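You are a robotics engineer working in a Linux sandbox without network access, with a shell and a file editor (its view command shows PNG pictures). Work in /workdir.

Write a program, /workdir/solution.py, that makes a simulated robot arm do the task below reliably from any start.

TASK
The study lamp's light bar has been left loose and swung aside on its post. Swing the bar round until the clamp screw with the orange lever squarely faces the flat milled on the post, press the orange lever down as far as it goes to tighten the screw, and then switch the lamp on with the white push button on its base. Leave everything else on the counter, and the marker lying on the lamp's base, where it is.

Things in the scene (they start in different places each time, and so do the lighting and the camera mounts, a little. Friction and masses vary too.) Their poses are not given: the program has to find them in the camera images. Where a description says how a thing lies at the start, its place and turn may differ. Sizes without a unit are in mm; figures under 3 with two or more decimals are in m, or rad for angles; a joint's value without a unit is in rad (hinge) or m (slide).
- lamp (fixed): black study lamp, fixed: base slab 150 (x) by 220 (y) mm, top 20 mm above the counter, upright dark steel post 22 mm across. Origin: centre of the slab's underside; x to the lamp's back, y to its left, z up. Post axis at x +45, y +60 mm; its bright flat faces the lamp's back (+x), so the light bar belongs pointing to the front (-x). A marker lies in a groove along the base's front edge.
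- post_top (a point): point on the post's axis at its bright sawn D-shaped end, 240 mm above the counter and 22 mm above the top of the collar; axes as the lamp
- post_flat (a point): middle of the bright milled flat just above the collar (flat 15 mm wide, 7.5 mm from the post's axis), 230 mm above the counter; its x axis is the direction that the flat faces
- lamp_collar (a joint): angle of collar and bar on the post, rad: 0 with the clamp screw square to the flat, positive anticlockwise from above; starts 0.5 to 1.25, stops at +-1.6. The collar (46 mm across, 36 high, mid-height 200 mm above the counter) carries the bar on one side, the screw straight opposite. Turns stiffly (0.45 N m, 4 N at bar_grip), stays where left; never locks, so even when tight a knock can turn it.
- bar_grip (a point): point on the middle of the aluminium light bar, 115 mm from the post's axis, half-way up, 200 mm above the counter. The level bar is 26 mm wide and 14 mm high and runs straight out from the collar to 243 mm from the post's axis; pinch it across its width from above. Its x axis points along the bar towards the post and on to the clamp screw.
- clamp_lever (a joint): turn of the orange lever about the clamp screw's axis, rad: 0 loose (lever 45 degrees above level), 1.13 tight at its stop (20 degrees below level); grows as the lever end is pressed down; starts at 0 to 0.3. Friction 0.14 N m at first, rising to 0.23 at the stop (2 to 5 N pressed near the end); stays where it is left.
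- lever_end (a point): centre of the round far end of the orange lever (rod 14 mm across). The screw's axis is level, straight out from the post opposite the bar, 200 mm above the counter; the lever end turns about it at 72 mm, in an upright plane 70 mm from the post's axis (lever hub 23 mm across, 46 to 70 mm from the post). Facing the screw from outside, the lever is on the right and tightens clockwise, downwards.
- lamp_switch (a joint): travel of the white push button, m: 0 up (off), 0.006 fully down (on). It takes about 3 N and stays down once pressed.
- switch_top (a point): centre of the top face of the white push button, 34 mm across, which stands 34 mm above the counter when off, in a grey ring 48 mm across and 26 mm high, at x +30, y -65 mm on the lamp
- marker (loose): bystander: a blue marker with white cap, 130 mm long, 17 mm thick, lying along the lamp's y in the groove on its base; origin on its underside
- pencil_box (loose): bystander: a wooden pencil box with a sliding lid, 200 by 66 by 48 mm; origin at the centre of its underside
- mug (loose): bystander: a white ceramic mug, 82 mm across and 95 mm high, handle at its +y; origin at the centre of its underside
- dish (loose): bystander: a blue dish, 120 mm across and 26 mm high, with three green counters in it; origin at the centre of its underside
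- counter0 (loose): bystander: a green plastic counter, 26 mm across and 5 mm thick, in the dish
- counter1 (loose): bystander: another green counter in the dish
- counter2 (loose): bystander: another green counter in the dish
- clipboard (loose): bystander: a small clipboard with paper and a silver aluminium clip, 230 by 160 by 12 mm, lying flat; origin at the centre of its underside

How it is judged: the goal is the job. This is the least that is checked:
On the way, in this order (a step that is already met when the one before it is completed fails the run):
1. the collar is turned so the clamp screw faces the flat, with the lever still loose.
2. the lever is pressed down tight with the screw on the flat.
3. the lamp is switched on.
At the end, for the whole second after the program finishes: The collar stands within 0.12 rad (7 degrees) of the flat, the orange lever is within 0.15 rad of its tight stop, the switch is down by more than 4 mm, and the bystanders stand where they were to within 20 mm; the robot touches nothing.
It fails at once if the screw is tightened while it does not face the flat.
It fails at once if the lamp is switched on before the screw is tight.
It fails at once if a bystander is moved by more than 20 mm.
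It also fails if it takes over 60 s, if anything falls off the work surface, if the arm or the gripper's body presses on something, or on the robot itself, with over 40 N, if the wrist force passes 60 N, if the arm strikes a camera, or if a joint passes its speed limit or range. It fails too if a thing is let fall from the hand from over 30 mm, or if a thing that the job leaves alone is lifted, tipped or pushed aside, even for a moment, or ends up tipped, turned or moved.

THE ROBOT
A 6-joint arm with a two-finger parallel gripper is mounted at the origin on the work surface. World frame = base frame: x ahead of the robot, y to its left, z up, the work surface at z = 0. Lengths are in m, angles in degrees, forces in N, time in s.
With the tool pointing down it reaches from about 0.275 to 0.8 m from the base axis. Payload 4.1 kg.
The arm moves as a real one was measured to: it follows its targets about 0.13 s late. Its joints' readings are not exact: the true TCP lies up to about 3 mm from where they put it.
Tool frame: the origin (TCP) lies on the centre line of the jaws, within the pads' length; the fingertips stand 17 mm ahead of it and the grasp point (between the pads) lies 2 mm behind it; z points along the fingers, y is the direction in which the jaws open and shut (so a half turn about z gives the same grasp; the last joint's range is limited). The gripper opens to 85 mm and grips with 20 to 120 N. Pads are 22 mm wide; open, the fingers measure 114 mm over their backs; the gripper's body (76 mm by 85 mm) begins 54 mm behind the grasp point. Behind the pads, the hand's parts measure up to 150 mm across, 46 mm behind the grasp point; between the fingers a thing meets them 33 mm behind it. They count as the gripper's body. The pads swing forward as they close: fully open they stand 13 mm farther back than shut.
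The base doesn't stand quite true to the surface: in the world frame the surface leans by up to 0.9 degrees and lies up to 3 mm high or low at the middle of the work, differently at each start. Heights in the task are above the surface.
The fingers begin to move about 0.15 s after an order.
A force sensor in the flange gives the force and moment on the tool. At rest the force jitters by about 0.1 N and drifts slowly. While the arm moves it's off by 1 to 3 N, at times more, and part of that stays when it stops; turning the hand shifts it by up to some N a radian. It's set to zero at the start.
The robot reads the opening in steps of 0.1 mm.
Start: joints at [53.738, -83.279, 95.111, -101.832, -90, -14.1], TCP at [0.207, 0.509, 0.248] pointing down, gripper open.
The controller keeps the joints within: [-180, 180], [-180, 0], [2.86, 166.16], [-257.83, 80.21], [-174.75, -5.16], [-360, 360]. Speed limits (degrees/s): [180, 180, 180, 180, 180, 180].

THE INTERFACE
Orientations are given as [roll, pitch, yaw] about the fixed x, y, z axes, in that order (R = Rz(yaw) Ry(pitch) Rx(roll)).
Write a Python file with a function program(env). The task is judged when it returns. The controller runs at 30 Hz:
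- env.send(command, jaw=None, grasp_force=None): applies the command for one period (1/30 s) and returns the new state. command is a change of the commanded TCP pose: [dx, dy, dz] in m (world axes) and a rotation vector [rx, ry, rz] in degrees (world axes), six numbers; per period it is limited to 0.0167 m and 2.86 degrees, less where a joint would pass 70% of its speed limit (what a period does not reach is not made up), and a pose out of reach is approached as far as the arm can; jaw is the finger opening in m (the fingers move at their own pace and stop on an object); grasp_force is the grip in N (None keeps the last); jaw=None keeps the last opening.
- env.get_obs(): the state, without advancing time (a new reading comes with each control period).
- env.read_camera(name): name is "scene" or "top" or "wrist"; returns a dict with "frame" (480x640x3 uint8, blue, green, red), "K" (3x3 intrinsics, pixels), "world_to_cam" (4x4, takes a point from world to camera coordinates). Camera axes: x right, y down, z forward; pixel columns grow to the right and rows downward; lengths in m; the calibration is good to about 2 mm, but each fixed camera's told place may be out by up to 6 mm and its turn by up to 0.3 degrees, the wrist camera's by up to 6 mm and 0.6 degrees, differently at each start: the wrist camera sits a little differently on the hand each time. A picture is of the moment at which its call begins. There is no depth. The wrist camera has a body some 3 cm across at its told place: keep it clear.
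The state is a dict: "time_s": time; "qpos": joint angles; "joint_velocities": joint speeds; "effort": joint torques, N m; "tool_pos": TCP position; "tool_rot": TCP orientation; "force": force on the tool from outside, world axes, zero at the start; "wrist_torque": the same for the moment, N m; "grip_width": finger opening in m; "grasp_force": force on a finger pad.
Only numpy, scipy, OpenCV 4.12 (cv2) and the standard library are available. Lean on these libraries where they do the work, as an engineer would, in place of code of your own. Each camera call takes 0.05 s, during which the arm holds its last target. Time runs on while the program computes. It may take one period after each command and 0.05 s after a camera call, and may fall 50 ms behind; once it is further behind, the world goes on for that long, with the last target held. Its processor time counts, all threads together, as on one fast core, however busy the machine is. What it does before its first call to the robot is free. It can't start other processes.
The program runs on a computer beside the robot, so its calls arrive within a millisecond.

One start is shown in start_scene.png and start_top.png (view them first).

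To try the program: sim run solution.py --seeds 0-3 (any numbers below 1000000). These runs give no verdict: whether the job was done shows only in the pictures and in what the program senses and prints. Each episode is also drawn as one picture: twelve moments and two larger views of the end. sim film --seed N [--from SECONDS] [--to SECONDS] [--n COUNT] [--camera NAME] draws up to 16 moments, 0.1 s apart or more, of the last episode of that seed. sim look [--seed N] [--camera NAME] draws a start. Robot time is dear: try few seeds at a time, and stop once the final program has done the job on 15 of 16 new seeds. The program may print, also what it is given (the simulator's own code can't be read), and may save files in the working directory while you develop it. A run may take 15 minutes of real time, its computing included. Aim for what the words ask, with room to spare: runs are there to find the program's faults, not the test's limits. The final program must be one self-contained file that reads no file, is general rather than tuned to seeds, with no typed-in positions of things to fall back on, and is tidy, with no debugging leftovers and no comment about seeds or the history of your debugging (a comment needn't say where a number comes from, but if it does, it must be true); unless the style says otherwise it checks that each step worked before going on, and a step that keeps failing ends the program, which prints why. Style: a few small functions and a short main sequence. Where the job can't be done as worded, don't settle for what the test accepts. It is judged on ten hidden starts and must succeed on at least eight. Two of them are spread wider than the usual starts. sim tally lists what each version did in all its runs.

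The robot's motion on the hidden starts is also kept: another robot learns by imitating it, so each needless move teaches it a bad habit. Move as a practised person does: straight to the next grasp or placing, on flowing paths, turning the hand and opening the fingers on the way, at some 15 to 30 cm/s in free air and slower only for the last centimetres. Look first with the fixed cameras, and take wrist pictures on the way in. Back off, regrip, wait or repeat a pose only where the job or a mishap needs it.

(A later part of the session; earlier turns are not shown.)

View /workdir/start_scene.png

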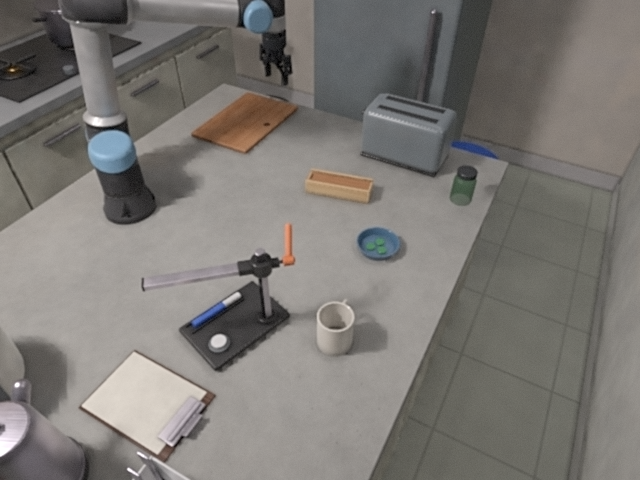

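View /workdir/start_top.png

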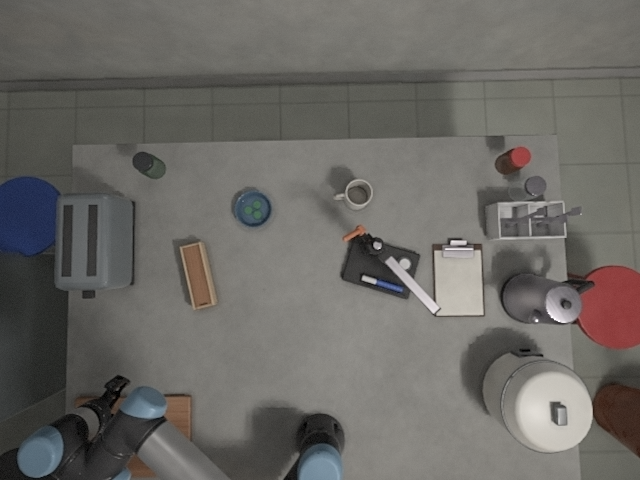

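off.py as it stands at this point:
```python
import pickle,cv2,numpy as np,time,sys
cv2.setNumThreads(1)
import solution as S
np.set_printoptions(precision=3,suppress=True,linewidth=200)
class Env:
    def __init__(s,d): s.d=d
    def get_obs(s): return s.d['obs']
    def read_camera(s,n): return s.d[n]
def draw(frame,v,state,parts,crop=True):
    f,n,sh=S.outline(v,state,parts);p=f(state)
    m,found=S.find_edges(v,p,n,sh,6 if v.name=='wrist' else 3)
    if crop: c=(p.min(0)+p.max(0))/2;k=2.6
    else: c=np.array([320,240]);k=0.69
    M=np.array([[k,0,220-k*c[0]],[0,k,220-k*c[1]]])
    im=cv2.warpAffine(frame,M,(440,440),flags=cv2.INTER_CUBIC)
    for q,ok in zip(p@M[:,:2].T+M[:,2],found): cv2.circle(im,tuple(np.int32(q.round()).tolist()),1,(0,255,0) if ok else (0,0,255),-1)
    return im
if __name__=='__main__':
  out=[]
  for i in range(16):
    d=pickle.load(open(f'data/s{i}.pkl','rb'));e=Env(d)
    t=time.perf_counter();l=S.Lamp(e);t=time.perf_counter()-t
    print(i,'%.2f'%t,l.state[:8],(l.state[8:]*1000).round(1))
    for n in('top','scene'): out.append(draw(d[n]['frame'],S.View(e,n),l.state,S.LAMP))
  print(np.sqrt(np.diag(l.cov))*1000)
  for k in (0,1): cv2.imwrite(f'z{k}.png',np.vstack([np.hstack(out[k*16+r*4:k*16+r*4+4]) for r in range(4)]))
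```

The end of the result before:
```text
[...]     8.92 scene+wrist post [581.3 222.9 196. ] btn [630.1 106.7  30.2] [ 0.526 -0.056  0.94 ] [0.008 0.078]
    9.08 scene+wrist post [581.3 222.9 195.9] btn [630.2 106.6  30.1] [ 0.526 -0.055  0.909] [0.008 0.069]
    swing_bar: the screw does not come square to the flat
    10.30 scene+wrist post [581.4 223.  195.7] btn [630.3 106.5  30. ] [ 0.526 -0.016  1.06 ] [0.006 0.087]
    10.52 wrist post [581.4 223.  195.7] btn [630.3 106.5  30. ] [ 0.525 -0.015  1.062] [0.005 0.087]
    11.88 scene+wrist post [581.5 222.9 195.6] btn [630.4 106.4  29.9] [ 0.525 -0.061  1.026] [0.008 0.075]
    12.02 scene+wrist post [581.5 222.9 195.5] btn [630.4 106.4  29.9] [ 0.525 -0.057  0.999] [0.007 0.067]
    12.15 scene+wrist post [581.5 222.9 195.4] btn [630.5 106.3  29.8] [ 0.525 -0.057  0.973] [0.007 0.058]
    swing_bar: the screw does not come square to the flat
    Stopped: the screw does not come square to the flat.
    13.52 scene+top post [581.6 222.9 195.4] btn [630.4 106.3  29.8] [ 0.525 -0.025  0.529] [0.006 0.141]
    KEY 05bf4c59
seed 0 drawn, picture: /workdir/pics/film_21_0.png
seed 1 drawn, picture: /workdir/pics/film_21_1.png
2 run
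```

```bash
cd /workdir; cat > show.py <<'E'
from off import *
def overlay(p):
    n=p['name'];v=S.View(Env(p),n);im=p[n]['frame'].copy();f,_,sh=S.outline(v,p['state'],S.LAMP);q=f(p['state'])
    if n!='wrist':
        c=(q.min(0)+q.max(0))/2;k=2.6;M=np.array([[k,0,320-k*c[0]],[0,k,260-k*c[1]]]);im=cv2.warpAffine(im,M,(640,480),flags=cv2.INTER_CUBIC);q=q@M[:,:2].T+M[:,2]
    for x in q: cv2.circle(im,tuple(np.int32(x.round()).tolist()),1,(0,255,0),-1)
    cv2.putText(im,'%.2f'%p['obs']['time_s'],(5,20),0,.6,(0,255,255),2)
    return im
if __name__=='__main__':
    ims=[]
    for a in sys.argv[1:]:
        s,idx=a.split(':');log,pics=pickle.load(open(f'data/r{s}.pkl','rb'))
        ims+=[overlay(pics[int(i)]) for i in idx.split(',')]
    ims+=[ims[0]*0]*(-len(ims)%3)
    cv2.imwrite('z.png',np.vstack([np.hstack(ims[i:i+3]) for i in range(0,len(ims),3)]))
E
cat > tr.py <<'E'
from off import *
log,pics=pickle.load(open(f'data/r{sys.argv[1]}.pkl','rb'));cmd=pics[0]['obs']['tool_pos'].copy();k=int(sys.argv[4]) if len(sys.argv)>4 else 1
prev=pics[0]['obs']
for i,(c,o) in enumerate(log):
    cmd+=c[:3];v=np.linalg.norm(o['tool_pos']-prev['tool_pos'])/(o['time_s']-prev['time_s']);prev=o
    y=np.radians(o['tool_rot'][2]);R=S.rigid(turn=(0,0,-y))[:3,:3]
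    if float(sys.argv[2])<=o['time_s']<=float(sys.argv[3]) and i%k==0: print('%.2f'%o['time_s'],(o['tool_pos']*1e3).round(1),'lag',(R@(cmd-o['tool_pos'])*1e3).round(1),'v%3.0f'%(v*1e3),'F',(R@o['force']).round(1),'w %.1f g %.0f'%(o['grip_width']*1e3,o['grasp_force']))
E
python3 show.py 0:3,4,5,6,7,8 1:3,4,5; python3 tr.py 0 2.6 7.4 2;python3 tr.py 0 7.4 8.8;python3 tr.py 0 10.2 11; python3 tr.py 1 2.8 6.8 3
```

View /workdir/z.png

View /workdir/pics/film_21_0.png

```text
2.65 [471.9 -17.8 313.4] lag [-12.8 -29.6  -3.6] v279 F [ 1.  -1.5 -0.1] w 55.1 g 0
2.72 [480.2 -34.3 311.5] lag [-12.4 -29.5  -5.4] v278 F [ 3.1  0.3 -1.8] w 55.1 g 0
2.78 [488.4 -50.7 308.6] lag [-11.9 -29.2  -7.6] v279 F [ 2.4 -2.7 -2.4] w 55.1 g 0
2.85 [496.5 -66.9 304.4] lag [-11.3 -28.6 -10.3] v279 F [-0.1 -2.8  1.3] w 55.1 g 0
2.97 [507.5 -89.5 295.8] lag [ -7.7 -20.6 -10.8] v176 F [ 2.  -0.6  1.2] w 55.1 g 0
3.03 [ 513.2 -100.5  290.1] lag [ -8.5 -22.8 -16.6] v218 F [ 1.3 -2.2  2.9] w 55.1 g 0
3.10 [ 519.4 -112.9  281.1] lag [ -7.9 -21.4 -21.6] v258 F [ 3.  -1.4  1.7] w 55.1 g 0
3.17 [ 525.3 -124.7  269. ] lag [ -6.2 -17.  -24.4] v270 F [ 0.4 -1.7 -0.6] w 55.1 g 0
3.23 [ 530.  -134.4  255.1] lag [ -4.2 -11.6 -24.1] v259 F [ 0.6 -3.8 -1. ] w 55.1 g 0
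3.30 [ 533.2 -141.1  241.2] lag [ -2.5  -7.1 -21.7] v229 F [ 0.2 -2.9 -1.2] w 55.1 g 0
3.37 [ 535.1 -145.2  228.5] lag [ -1.3  -3.8 -18. ] v193 F [-0.8 -3.4 -0.6] w 55.1 g 0
3.43 [ 536.2 -147.5  217.9] lag [ -0.6  -1.8 -13.7] v154 F [ 0.5 -1.7  0.2] w 55.1 g 0
3.50 [ 536.7 -148.6  209.7] lag [-0.2 -0.8 -9.1] v114 F [ 1.8 -1.8 -1.3] w 55.1 g 0
3.57 [ 536.9 -149.   204.2] lag [-0.  -0.4 -4.8] v 75 F [-0.1 -2.6 -0.5] w 55.1 g 0
3.63 [ 537.  -149.2  201.1] lag [ 0.  -0.2 -1.7] v 36 F [ 0.  -2.1 -1.9] w 55.1 g 0
3.70 [ 537.  -149.2  199.9] lag [ 0.  -0.1 -0.5] v 13 F [ 0.8 -1.7 -0.4] w 53.6 g 0
3.77 [ 537.1 -149.3  199.5] lag [ 0.  -0.  -0.2] v  4 F [ 0.8 -1.8 -0.4] w 44.3 g 0
3.83 [ 537.1 -149.3  199.4] lag [-0. -0. -0.] v  1 F [ 0.5 -1.9 -0.1] w 34.3 g 0
3.90 [ 537.2 -149.4  199.5] lag [ 0.   0.1 -0.1] v  5 F [-0.  -1.9  2.6] w 25.6 g 24
3.97 [ 537.1 -149.3  199.5] lag [ 0.   2.5 -0.2] v  3 F [ 1.1 -6.2 -0.6] w 25.6 g 24
4.03 [ 536.2 -148.4  199.5] lag [ 0.1  6.2 -0.1] v 26 F [ 1.4 -4.2  1.7] w 25.6 g 24
4.10 [ 534.  -145.9  199.5] lag [ 0.4 10.2 -0. ] v 58 F [ 0.7 -6.2  0.7] w 25.6 g 24
4.17 [ 530.4 -141.7  199.5] lag [ 0.6 12.6 -0. ] v 91 F [-1.1 -6.2  0.4] w 25.6 g 24
4.23 [ 526.1 -136.2  199.6] lag [ 0.6 13.5  0. ] v109 F [-1.2 -7.   0.8] w 25.6 g 24
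4.30 [ 521.9 -129.9  199.6] lag [ 0.6 13.8  0. ] v115 F [ 0.3 -6.8 -0.2] w 25.6 g 24
4.37 [ 518.  -123.2  199.7] lag [ 0.6 13.9  0. ] v117 F [-0.8 -5.3 -1.2] w 25.6 g 24
4.43 [ 514.5 -116.1  199.7] lag [ 0.6 13.9  0. ] v118 F [ 0.1 -5.8 -0.3] w 25.6 g 24
4.50 [ 511.5 -108.8  199.7] lag [ 0.6 13.9  0. ] v118 F [ 1.1 -7.  -1.1] w 25.6 g 24
4.57 [ 509.  -101.3  199.8] lag [ 0.6 13.9  0. ] v118 F [ 2.5 -7.  -0.9] w 25.6 g 24
4.63 [507.  -93.7 199.9] lag [ 0.6 13.9  0. ] v119 F [ 2.9 -6.7 -0.3] w 25.6 g 24
4.70 [505.5 -85.9 199.9] lag [ 0.5 13.9  0. ] v119 F [ 1.6 -8.3  1.2] w 25.6 g 24
4.77 [504.6 -78.1 200. ] lag [ 0.5 13.9  0. ] v118 F [ 1.  -8.9  1.2] w 25.6 g 24
4.83 [504.3 -70.2 200.1] lag [ 0.5 13.9 -0.1] v119 F [ 3.7 -7.6  0.8] w 25.6 g 24
4.90 [504.5 -62.3 200.1] lag [ 0.4 13.9 -0.1] v118 F [ 4.8 -8.4  2.1] w 25.6 g 24
4.97 [505.2 -54.5 200.2] lag [ 0.4 13.9 -0.1] v118 F [ 5.  -7.6  2.9] w 25.6 g 25
5.03 [506.4 -46.8 200.3] lag [ 0.2 12.3 -0.1] v116 F [ 6.5 -7.5  1.6] w 25.6 g 24
5.10 [508.  -40.  200.3] lag [-0.1  8.8 -0.2] v 99 F [ 5.5 -7.2  0.1] w 25.6 g 24
5.17 [509.3 -35.  200.4] lag [-0.3  4.9 -0.2] v 69 F [ 8.9 -9.6  0.2] w 25.6 g 24
5.23 [510.2 -32.3 200.4] lag [-0.4  2.  -0.2] v 35 F [11.4 -7.5  0.5] w 25.6 g 24
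5.30 [510.6 -31.2 200.4] lag [-0.4  0.8 -0.2] v 13 F [11.8 -6.6 -0.3] w 25.6 g 24
5.47 [510.8 -30.6 200.4] lag [-0.4  0.2 -0.2] v  1 F [11.2 -6.5  0.4] w 25.6 g 24
5.53 [510.8 -30.6 200.4] lag [-0.4  0.2 -0.2] v  0 F [11.5 -6.8 -0.1] w 25.6 g 24
5.60 [510.5 -30.4 200.2] lag [-0.1  0.1 -0. ] v  9 F [ 5.8 -5.3 -0.5] w 31.5 g 0
5.67 [510.4 -30.3 200.3] lag [0.1 0.  2.4] v  4 F [ 6.5 -4.9 -0.2] w 41.4 g 0
5.73 [510.4 -30.3 201.6] lag [0.2 0.  6.1] v 25 F [ 7.3 -5.1  0.5] w 51.4 g 0
5.80 [510.4 -30.3 204.8] lag [ 0.5  0.1 10.3] v 57 F [ 6.2 -4.4 -1.4] w 54.9 g 0
5.87 [510.6 -30.3 210.5] lag [ 1.1  0.2 14.6] v 94 F [ 7.  -5.2 -0.9] w 55.1 g 0
5.93 [511.2 -30.3 218.6] lag [ 2.2  0.5 19. ] v133 F [ 7.1 -3.5 -0.6] w 55.1 g 0
6.00 [512.6 -30.5 229.3] lag [ 4.3  1.1 23.1] v171 F [ 7.1 -3.  -0.8] w 55.1 g 0
6.07 [515.2 -30.7 242.3] lag [ 7.9  2.  26.6] v209 F [ 5.3 -3.4 -0.6] w 55.1 g 0
6.13 [520.  -31.2 257.3] lag [12.7  3.2 27.2] v244 F [ 4.2 -5.9 -0.9] w 55.1 g 0
6.20 [527.5 -32.  273. ] lag [17.9  4.5 24.4] v265 F [ 5.2 -4.9  0.3] w 55.1 g 0
6.27 [538.1 -33.  287.4] lag [22.9  5.8 19.3] v269 F [ 3.6 -6.5 -0. ] w 49.1 g 0
6.33 [551.6 -34.3 299. ] lag [26.6  6.8 13.2] v269 F [ 4.7 -6.3  1.6] w 39.2 g 0
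6.40 [567.3 -35.9 307.3] lag [28.9  7.5  7.4] v268 F [ 4.9 -4.9 -0.5] w 29.3 g 0
6.47 [584.4 -37.5 312.2] lag [30.   7.8  2.6] v268 F [ 4.5 -6.   0.4] w 19.2 g 0
6.53 [602.2 -39.2 314.4] lag [30.5  8.  -0.5] v271 F [ 4.5 -6.8  0.5] w 9.2 g 0
6.65 [631.4 -42.1 313.7] lag [19.6  5.5 -2.2] v243 F [ 9.  -4.5 -1.2] w 0.0 g 0
6.72 [643.2 -43.  312.5] lag [25.   7.2 -5.4] v187 F [ 5.8 -5.6  1.2] w 0.0 g 0
6.78 [657.8 -44.1 310. ] lag [24.8  7.3 -9.7] v232 F [ 5.3 -6.   0.4] w 0.0 g 0
6.85 [672.7 -45.1 304.9] lag [ 20.3   6.2 -13.4] v235 F [ 8.4 -3.9  2.2] w 0.0 g 0
6.92 [685.  -45.8 297.4] lag [ 13.7   4.4 -15.3] v210 F [ 5.3 -4.7  1.4] w 0.0 g 0
6.98 [693.6 -46.2 288.6] lag [  7.6   2.4 -14.6] v177 F [ 7.  -4.1  0.2] w 0.0 g 0
7.05 [698.4 -46.4 279.9] lag [  3.4   1.1 -11.8] v141 F [ 7.  -5.2  0.7] w 0.0 g 0
7.12 [700.6 -46.5 272.8] lag [ 1.3  0.5 -9.3] v104 F [ 6.  -3.7  0.4] w 0.0 g 0
7.18 [701.5 -46.5 267.2] lag [ 0.4  0.7 -8.3] v 80 F [ 5.8 -3.8  0.3] w 0.0 g 0
7.25 [701.9 -46.2 262.4] lag [ 0.1  1.4 -7.9] v 71 F [ 6.2 -4.9 -1.4] w 0.0 g 0
7.32 [702.3 -45.6 257.8] lag [ 0.   2.9 -7.4] v 68 F [ 6.7 -4.   3.5] w 0.0 g 1
7.38 [703.  -44.  253.9] lag [-0.1  3.6 -7.4] v 64 F [ 6.1 -3.2  4.6] w 0.0 g 2
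7.42 [703.3 -43.  252. ] lag [-0.1  3.6 -7.5] v 67 F [ 4.6 -3.   4.5] w 0.0 g 2
7.45 [703.7 -41.9 250. ] lag [-0.1  3.5 -7.6] v 68 F [ 5.7 -2.4  4. ] w 0.0 g 2
7.48 [704.1 -40.9 248. ] lag [-0.1  3.3 -7.7] v 69 F [ 5.7 -2.3  4.1] w 0.0 g 2
7.52 [704.4 -39.9 246. ] lag [-0.1  3.2 -7.8] v 69 F [ 5.8 -2.9  3.9] w 0.0 g 2
7.55 [704.7 -38.9 243.9] lag [-0.1  3.  -7.8] v 70 F [ 5.7 -2.9  3.5] w 0.0 g 2
7.58 [705.  -38.1 241.8] lag [-0.1  2.8 -7.9] v 69 F [ 6.5 -3.8  2.6] w 0.0 g 2
7.62 [705.3 -37.3 239.6] lag [-0.1  2.6 -8. ] v 69 F [ 5.5 -4.6  2.8] w -0.0 g 2
7.65 [705.5 -36.6 237.4] lag [-0.1  2.4 -8. ] v 70 F [ 5. -6.  3.] w -0.0 g 2
7.68 [705.8 -35.9 235.2] lag [-0.1  2.2 -8.1] v 69 F [ 4.1 -6.2  3.3] w -0.0 g 2
7.72 [706.  -35.4 233. ] lag [-0.1  2.  -8.1] v 69 F [ 5.  -5.9  2.4] w -0.0 g 1
7.75 [706.1 -34.9 230.8] lag [-0.1  1.8 -8.2] v 69 F [ 4.2 -7.2  3.1] w -0.0 g 1
7.78 [706.3 -34.5 228.5] lag [-0.1  1.6 -8.2] v 70 F [ 4.7 -6.4  2.3] w -0.0 g 1
7.82 [706.4 -34.1 226.2] lag [-0.1  1.4 -8.2] v 69 F [ 5.2 -7.5  3.1] w -0.0 g 2
7.85 [706.5 -33.8 224. ] lag [-0.1  1.1 -8.3] v 68 F [ 5.5 -7.4  4.2] w 0.0 g 2
7.88 [706.6 -33.6 221.8] lag [-0.1  0.9 -8.3] v 68 F [ 4.5 -7.8  4.9] w 0.0 g 2
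7.92 [706.7 -33.4 219.5] lag [-0.2  0.6 -8.4] v 68 F [ 4.3 -5.8  4.7] w 0.0 g 2
7.95 [706.7 -33.3 217.2] lag [-0.2  0.3 -8.2] v 68 F [ 4.2 -7.9  4.9] w 0.0 g 2
7.98 [706.8 -33.3 215. ] lag [-0.2  0.1 -7.3] v 67 F [ 4.8 -8.1  4.7] w 0.0 g 2
8.02 [706.7 -33.3 212.9] lag [-0.2  0.1 -5.9] v 63 F [ 5.5 -8.4  4.5] w 0.0 g 2
8.05 [706.7 -33.5 211. ] lag [-0.2  0.2 -4.5] v 55 F [ 5.9 -6.7  3.7] w 0.0 g 2
8.08 [706.7 -33.5 209.6] lag [-0.2  0.2 -3.4] v 44 F [ 6.3 -6.7  4.4] w 0.0 g 2
8.12 [706.7 -33.6 208.6] lag [-0.2  0.2 -2.8] v 30 F [ 5.9 -6.9  4.7] w 0.0 g 2
8.15 [706.7 -33.6 207.8] lag [-0.2  0.1 -2.4] v 24 F [ 5.8 -7.3  4.6] w 0.0 g 2
8.18 [706.6 -33.7 207.2] lag [-0.2  0.1 -2.2] v 19 F [ 6.3 -7.1  4.7] w 0.0 g 2
8.22 [706.6 -33.7 206.7] lag [-0.2  0.1 -2.1] v 16 F [ 5.6 -7.5  5.2] w 0.0 g 2
8.25 [706.6 -33.8 206.2] lag [-0.2  0.1 -2. ] v 14 F [ 5.9 -8.   6.5] w 0.0 g 2
8.28 [706.6 -33.9 205.9] lag [-0.3  0.1 -2.1] v  9 F [ 4.8 -7.7  9.6] w 0.0 g 4
8.37 [706.7 -34.  205.6] lag [-0.4  0.2 -0.6] v  4 F [ 3.1 -8.1 14.1] w 0.0 g 6
8.40 [706.7 -34.  205.6] lag [-0.3  0.2  0.7] v  2 F [ 3.2 -7.8 13.4] w 0.0 g 6
8.43 [706.6 -34.  205.9] lag [-0.3  0.2  2.5] v  8 F [ 4.1 -7.5  9.6] w 0.0 g 4
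8.47 [706.5 -34.  206.4] lag [-0.2 -0.   4.7] v 15 F [ 5.9 -6.2  3.9] w 0.0 g 2
8.50 [706.4 -33.9 207.3] lag [-0.1 -0.3  7.3] v 25 F [ 6.6 -3.9 -0.9] w 0.0 g 0
8.53 [706.3 -33.8 208.7] lag [ 0.1 -0.8  9.9] v 43 F [ 6.1 -3.3 -1.9] w 0.0 g 0
8.57 [706.2 -34.  210.9] lag [ 0.2 -1.4 12.3] v 67 F [ 7.  -4.4 -2. ] w 0.0 g 0
8.60 [706.1 -34.2 214. ] lag [ 0.2 -2.3 14.6] v 91 F [ 7.2 -5.2 -2.2] w 0.0 g 0
8.63 [706.  -34.7 217.7] lag [ 0.3 -3.7 16.6] v112 F [ 6.9 -5.5 -2.6] w 0.0 g 0
8.67 [705.8 -35.5 222. ] lag [ 0.3 -5.6 18.4] v132 F [ 6.3 -4.9 -2.8] w 0.0 g 0
8.70 [705.4 -36.6 226.9] lag [ 0.4 -8.2 19.8] v151 F [ 6.4 -4.6 -0.5] w 0.0 g 0
8.73 [704.9 -38.4 232.3] lag [  0.6 -11.6  20.5] v171 F [ 7.8 -2.4 -0.4] w 0.0 g 0
8.77 [704.2 -41.  238. ] lag [  0.7 -15.7  20.1] v189 F [ 8.  -2.7 -1.3] w 0.0 g 0
8.80 [703.2 -44.5 243.8] lag [  0.9 -20.1  18.6] v207 F [ 7.  -2.  -1.3] w 0.0 g 0
10.22 [ 564.8 -181.1   69.7] lag [ -0.1  -0.1 -11.3] v128 F [ 5.2 -4.7 -0.8] w 0.0 g 0
10.25 [ 564.7 -181.1   66.1] lag [-0.  -0.1 -9.9] v110 F [ 4.6 -4.6 -0.2] w 0.0 g 0
10.28 [ 564.7 -181.1   62.9] lag [ 0. -0. -9.] v 95 F [ 6.2 -5.  -0.5] w 0.0 g 0
10.32 [ 564.7 -181.1   60.1] lag [ 0.  -0.  -8.5] v 83 F [ 6.3 -5.5  0. ] w 0.0 g 0
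10.35 [ 564.7 -181.1   57.6] lag [ 0.  -0.  -8.2] v 77 F [ 6.3 -5.7 -0.5] w 0.0 g 0
10.38 [ 564.7 -181.1   55.2] lag [ 0.  -0.  -7.8] v 72 F [ 5.8 -4.5 -0.6] w 0.0 g 0
10.42 [ 564.7 -181.1   53. ] lag [-0.  -0.  -6.9] v 67 F [ 6.  -4.3  0.7] w 0.0 g 0
10.45 [ 564.7 -181.1   50.8] lag [-0.  -0.  -5.5] v 64 F [ 4.5 -3.2  2.2] w 0.0 g 2
10.48 [ 564.8 -181.1   49.1] lag [-0.1 -0.  -4.2] v 52 F [ 5.9 -3.6  2.9] w 0.0 g 1
10.52 [ 564.8 -181.1   47.6] lag [-0.  -0.  -3.1] v 43 F [ 5.7 -4.2  2.5] w 0.0 g 1
10.55 [ 564.8 -181.1   46.6] lag [-0.  -0.  -2.5] v 32 F [ 5.8 -4.   3.2] w 0.0 g 1
10.58 [ 564.8 -181.1   45.9] lag [-0.1 -0.  -2.2] v 21 F [-0.3 -3.4 17.9] w 0.0 g 9
10.62 [ 564.9 -181.2   45.7] lag [-0.2 -0.  -1.2] v  7 F [-6.  -2.7 26.3] w 0.0 g 13
10.65 [ 564.9 -181.2   45.6] lag [-0.2 -0.   0.1] v  1 F [-7.2 -2.5 27.9] w 0.0 g 14
10.68 [ 564.9 -181.1   45.8] lag [-0.2 -0.   1.8] v  4 F [-3.7 -2.9 19.8] w 0.0 g 10
10.72 [ 564.8 -181.1   46.1] lag [-0.1 -0.   3.9] v 10 F [ 1.8 -4.1  8.4] w 0.0 g 4
10.75 [ 564.7 -181.1   46.7] lag [ 0.  -0.   6.4] v 19 F [ 5.7 -5.1 -0.4] w 0.0 g 0
10.78 [ 564.6 -181.    48. ] lag [ 0.1 -0.   8.8] v 38 F [ 5.6 -5.5 -0.7] w 0.0 g 0
10.82 [ 564.6 -181.    50. ] lag [ 0.2 -0.  11.1] v 61 F [ 6.2 -5.8 -1. ] w 0.0 g 0
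10.85 [ 564.6 -181.    52.7] lag [ 0.2 -0.  13.3] v 81 F [ 5.7 -5.1 -1.9] w 0.0 g 0
10.88 [ 564.6 -181.    56.1] lag [ 0.2 -0.  15.3] v101 F [ 6.4 -4.6 -0.6] w 0.0 g 0
10.92 [ 564.6 -181.1   60. ] lag [ 0.1 -0.  16.3] v119 F [ 7.4 -4.7 -1.9] w 0.0 g 0
10.95 [ 564.6 -181.1   64.5] lag [ 0.1 -0.  16.1] v133 F [ 7.9 -4.7 -1.3] w 0.0 g 0
10.98 [ 564.7 -181.1   69.1] lag [ 0.   0.  15.2] v139 F [ 6.9 -5.  -0.9] w 0.0 g 0
2.85 [544.5 113.9 205.5] lag [-0.2 -0.4 -7.2] v 92 F [ 0.5 -0.9  0.1] w 55.1 g 0
2.95 [544.7 113.7 200. ] lag [-0.  -0.2 -1.7] v 36 F [ 0.3  0.7 -0. ] w 55.1 g 0
3.05 [544.8 113.6 198.6] lag [ 0.  -0.1 -0.3] v  7 F [ 0.7 -0.4  0.4] w 49.1 g 0
3.15 [544.9 113.6 198.3] lag [ 0. -0. -0.] v  1 F [ 1.1 -0.3  0.7] w 34.3 g 0
3.25 [545.  113.6 198.4] lag [ 0.   1.1 -0.2] v  2 F [ 0.9 -1.5  1.9] w 25.6 g 24
3.35 [543.8 114.  198.4] lag [ 0.1  5.9 -0.1] v 24 F [ 0.  -2.5  1.6] w 25.6 g 25
3.45 [538.5 115.9 198.4] lag [ 0.5 11.6 -0.1] v 73 F [ 0.2 -2.7  3. ] w 25.6 g 25
3.55 [529.5 120.  198.5] lag [ 0.7 13.6 -0.2] v108 F [-1.5 -2.1  1.5] w 25.6 g 25
3.65 [519.5 125.6 198.6] lag [ 0.7 14.1 -0.2] v117 F [-3.5 -2.1  1.1] w 25.6 g 25
3.75 [509.9 132.3 198.7] lag [ 0.7 14.2 -0.3] v118 F [-2.8 -3.9  3.4] w 25.6 g 25
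3.85 [500.9 140.1 198.8] lag [ 0.7 14.3 -0.4] v119 F [-4.6 -2.6  4.1] w 25.6 g 25
3.95 [492.8 148.8 198.8] lag [ 0.6 13.7 -0.4] v119 F [-8.9 -1.3  3.2] w 25.6 g 25
4.05 [486.2 157.3 198.9] lag [ 0.1  9.  -0.5] v 98 F [-5.1 -1.7  6.6] w 25.6 g 25
4.15 [482.6 162.9 199. ] lag [-0.2  3.3 -0.6] v 50 F [-3.2 -3.2  6.5] w 25.6 g 24
4.25 [481.5 164.8 199. ] lag [-0.2  1.1 -0.6] v 12 F [-3.  -3.5  5.7] w 25.6 g 24
4.45 [481.2 165.2 199. ] lag [-0.1  0.4 -0.8] v  1 F [-3.4 -2.2  6.2] w 25.6 g 25
4.55 [481.3 165.2 198.9] lag [ 0.3  0.2 -1.2] v  2 F [-10.9   1.3  15.9] w 25.6 g 26
4.65 [481.4 165.2 198.8] lag [ 0.2  0.3 -1.1] v  1 F [-16.2   2.3  20.5] w 25.6 g 26
4.75 [481.4 165.2 198.8] lag [ 0.2  0.3 -1.1] v  0 F [-16.5   3.1  20.6] w 25.6 g 26
4.85 [481.4 165.2 198.8] lag [ 0.2  0.3 -1.1] v  0 F [-16.6   2.9  20.5] w 25.6 g 26
4.95 [481.4 165.2 198.8] lag [ 0.2  0.3 -1.1] v  0 F [-16.9   2.7  20.7] w 25.6 g 26
5.05 [481.4 165.2 198.8] lag [ 0.2  0.3 -1.1] v  0 F [-16.9   2.9  20.7] w 25.6 g 26
5.15 [481.4 165.2 198.8] lag [ 0.2  0.3 -1.1] v  0 F [-16.9   2.9  21. ] w 25.6 g 26
5.25 [481.4 165.2 198.8] lag [ 0.2  0.3 -1.1] v  0 F [-17.2   2.9  20.5] w 25.6 g 26
5.35 [481.4 165.2 198.8] lag [ 0.2  0.3 -1.1] v  0 F [-16.8   2.9  20.4] w 25.6 g 26
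5.45 [481.4 165.2 198.8] lag [ 0.2  0.3 -1.1] v  0 F [-17.1   2.8  20.5] w 25.6 g 26
5.55 [481.4 165.2 198.8] lag [ 0.2  0.3 -1.1] v  0 F [-17.    3.   20.8] w 25.6 g 26
5.65 [481.4 165.2 198.8] lag [ 0.2  0.3 -1.1] v  0 F [-17.1   3.   20.5] w 25.6 g 26
5.75 [481.4 165.2 198.8] lag [ 0.2  0.3 -1.1] v  0 F [-16.7   3.   20.6] w 25.6 g 26
5.85 [481.4 165.2 198.8] lag [ 0.2  0.3 -1.1] v  0 F [-16.9   3.   20.7] w 25.6 g 26
5.95 [481.4 165.2 198.8] lag [ 0.2  0.3 -1.1] v  0 F [-16.9   3.1  20.5] w 25.6 g 26
6.05 [481.4 165.2 198.8] lag [ 0.2  0.3 -1.1] v  0 F [-16.7   3.2  20.7] w 25.6 g 26
6.15 [481.4 165.2 198.8] lag [ 0.2  0.3 -1.1] v  0 F [-17.    3.   20.8] w 25.6 g 26
6.25 [481.4 165.5 198. ] lag [0. 0. 1.] v  9 F [-2.2  1.5  0.3] w 36.4 g 0
6.35 [481.4 165.5 199.2] lag [ 0.1 -0.   6.2] v 25 F [-3.1  0.8 -1.4] w 51.4 g 0
6.45 [481.3 165.5 205.1] lag [ 0.1 -0.  12.8] v 78 F [-1.5  0.3 -1.6] w 55.1 g 0
6.55 [481.4 165.5 216.7] lag [ 0.1 -0.  19.7] v136 F [-1.2  2.3 -0.4] w 55.1 g 0
6.65 [481.5 165.5 234.3] lag [-0.   0.  26.4] v195 F [-2.6  0.2 -1.1] w 55.1 g 0
6.75 [481.7 165.6 256.9] lag [-0.2  0.1 26.3] v236 F [-1.6  0.3  0.1] w 55.1 g 0
```

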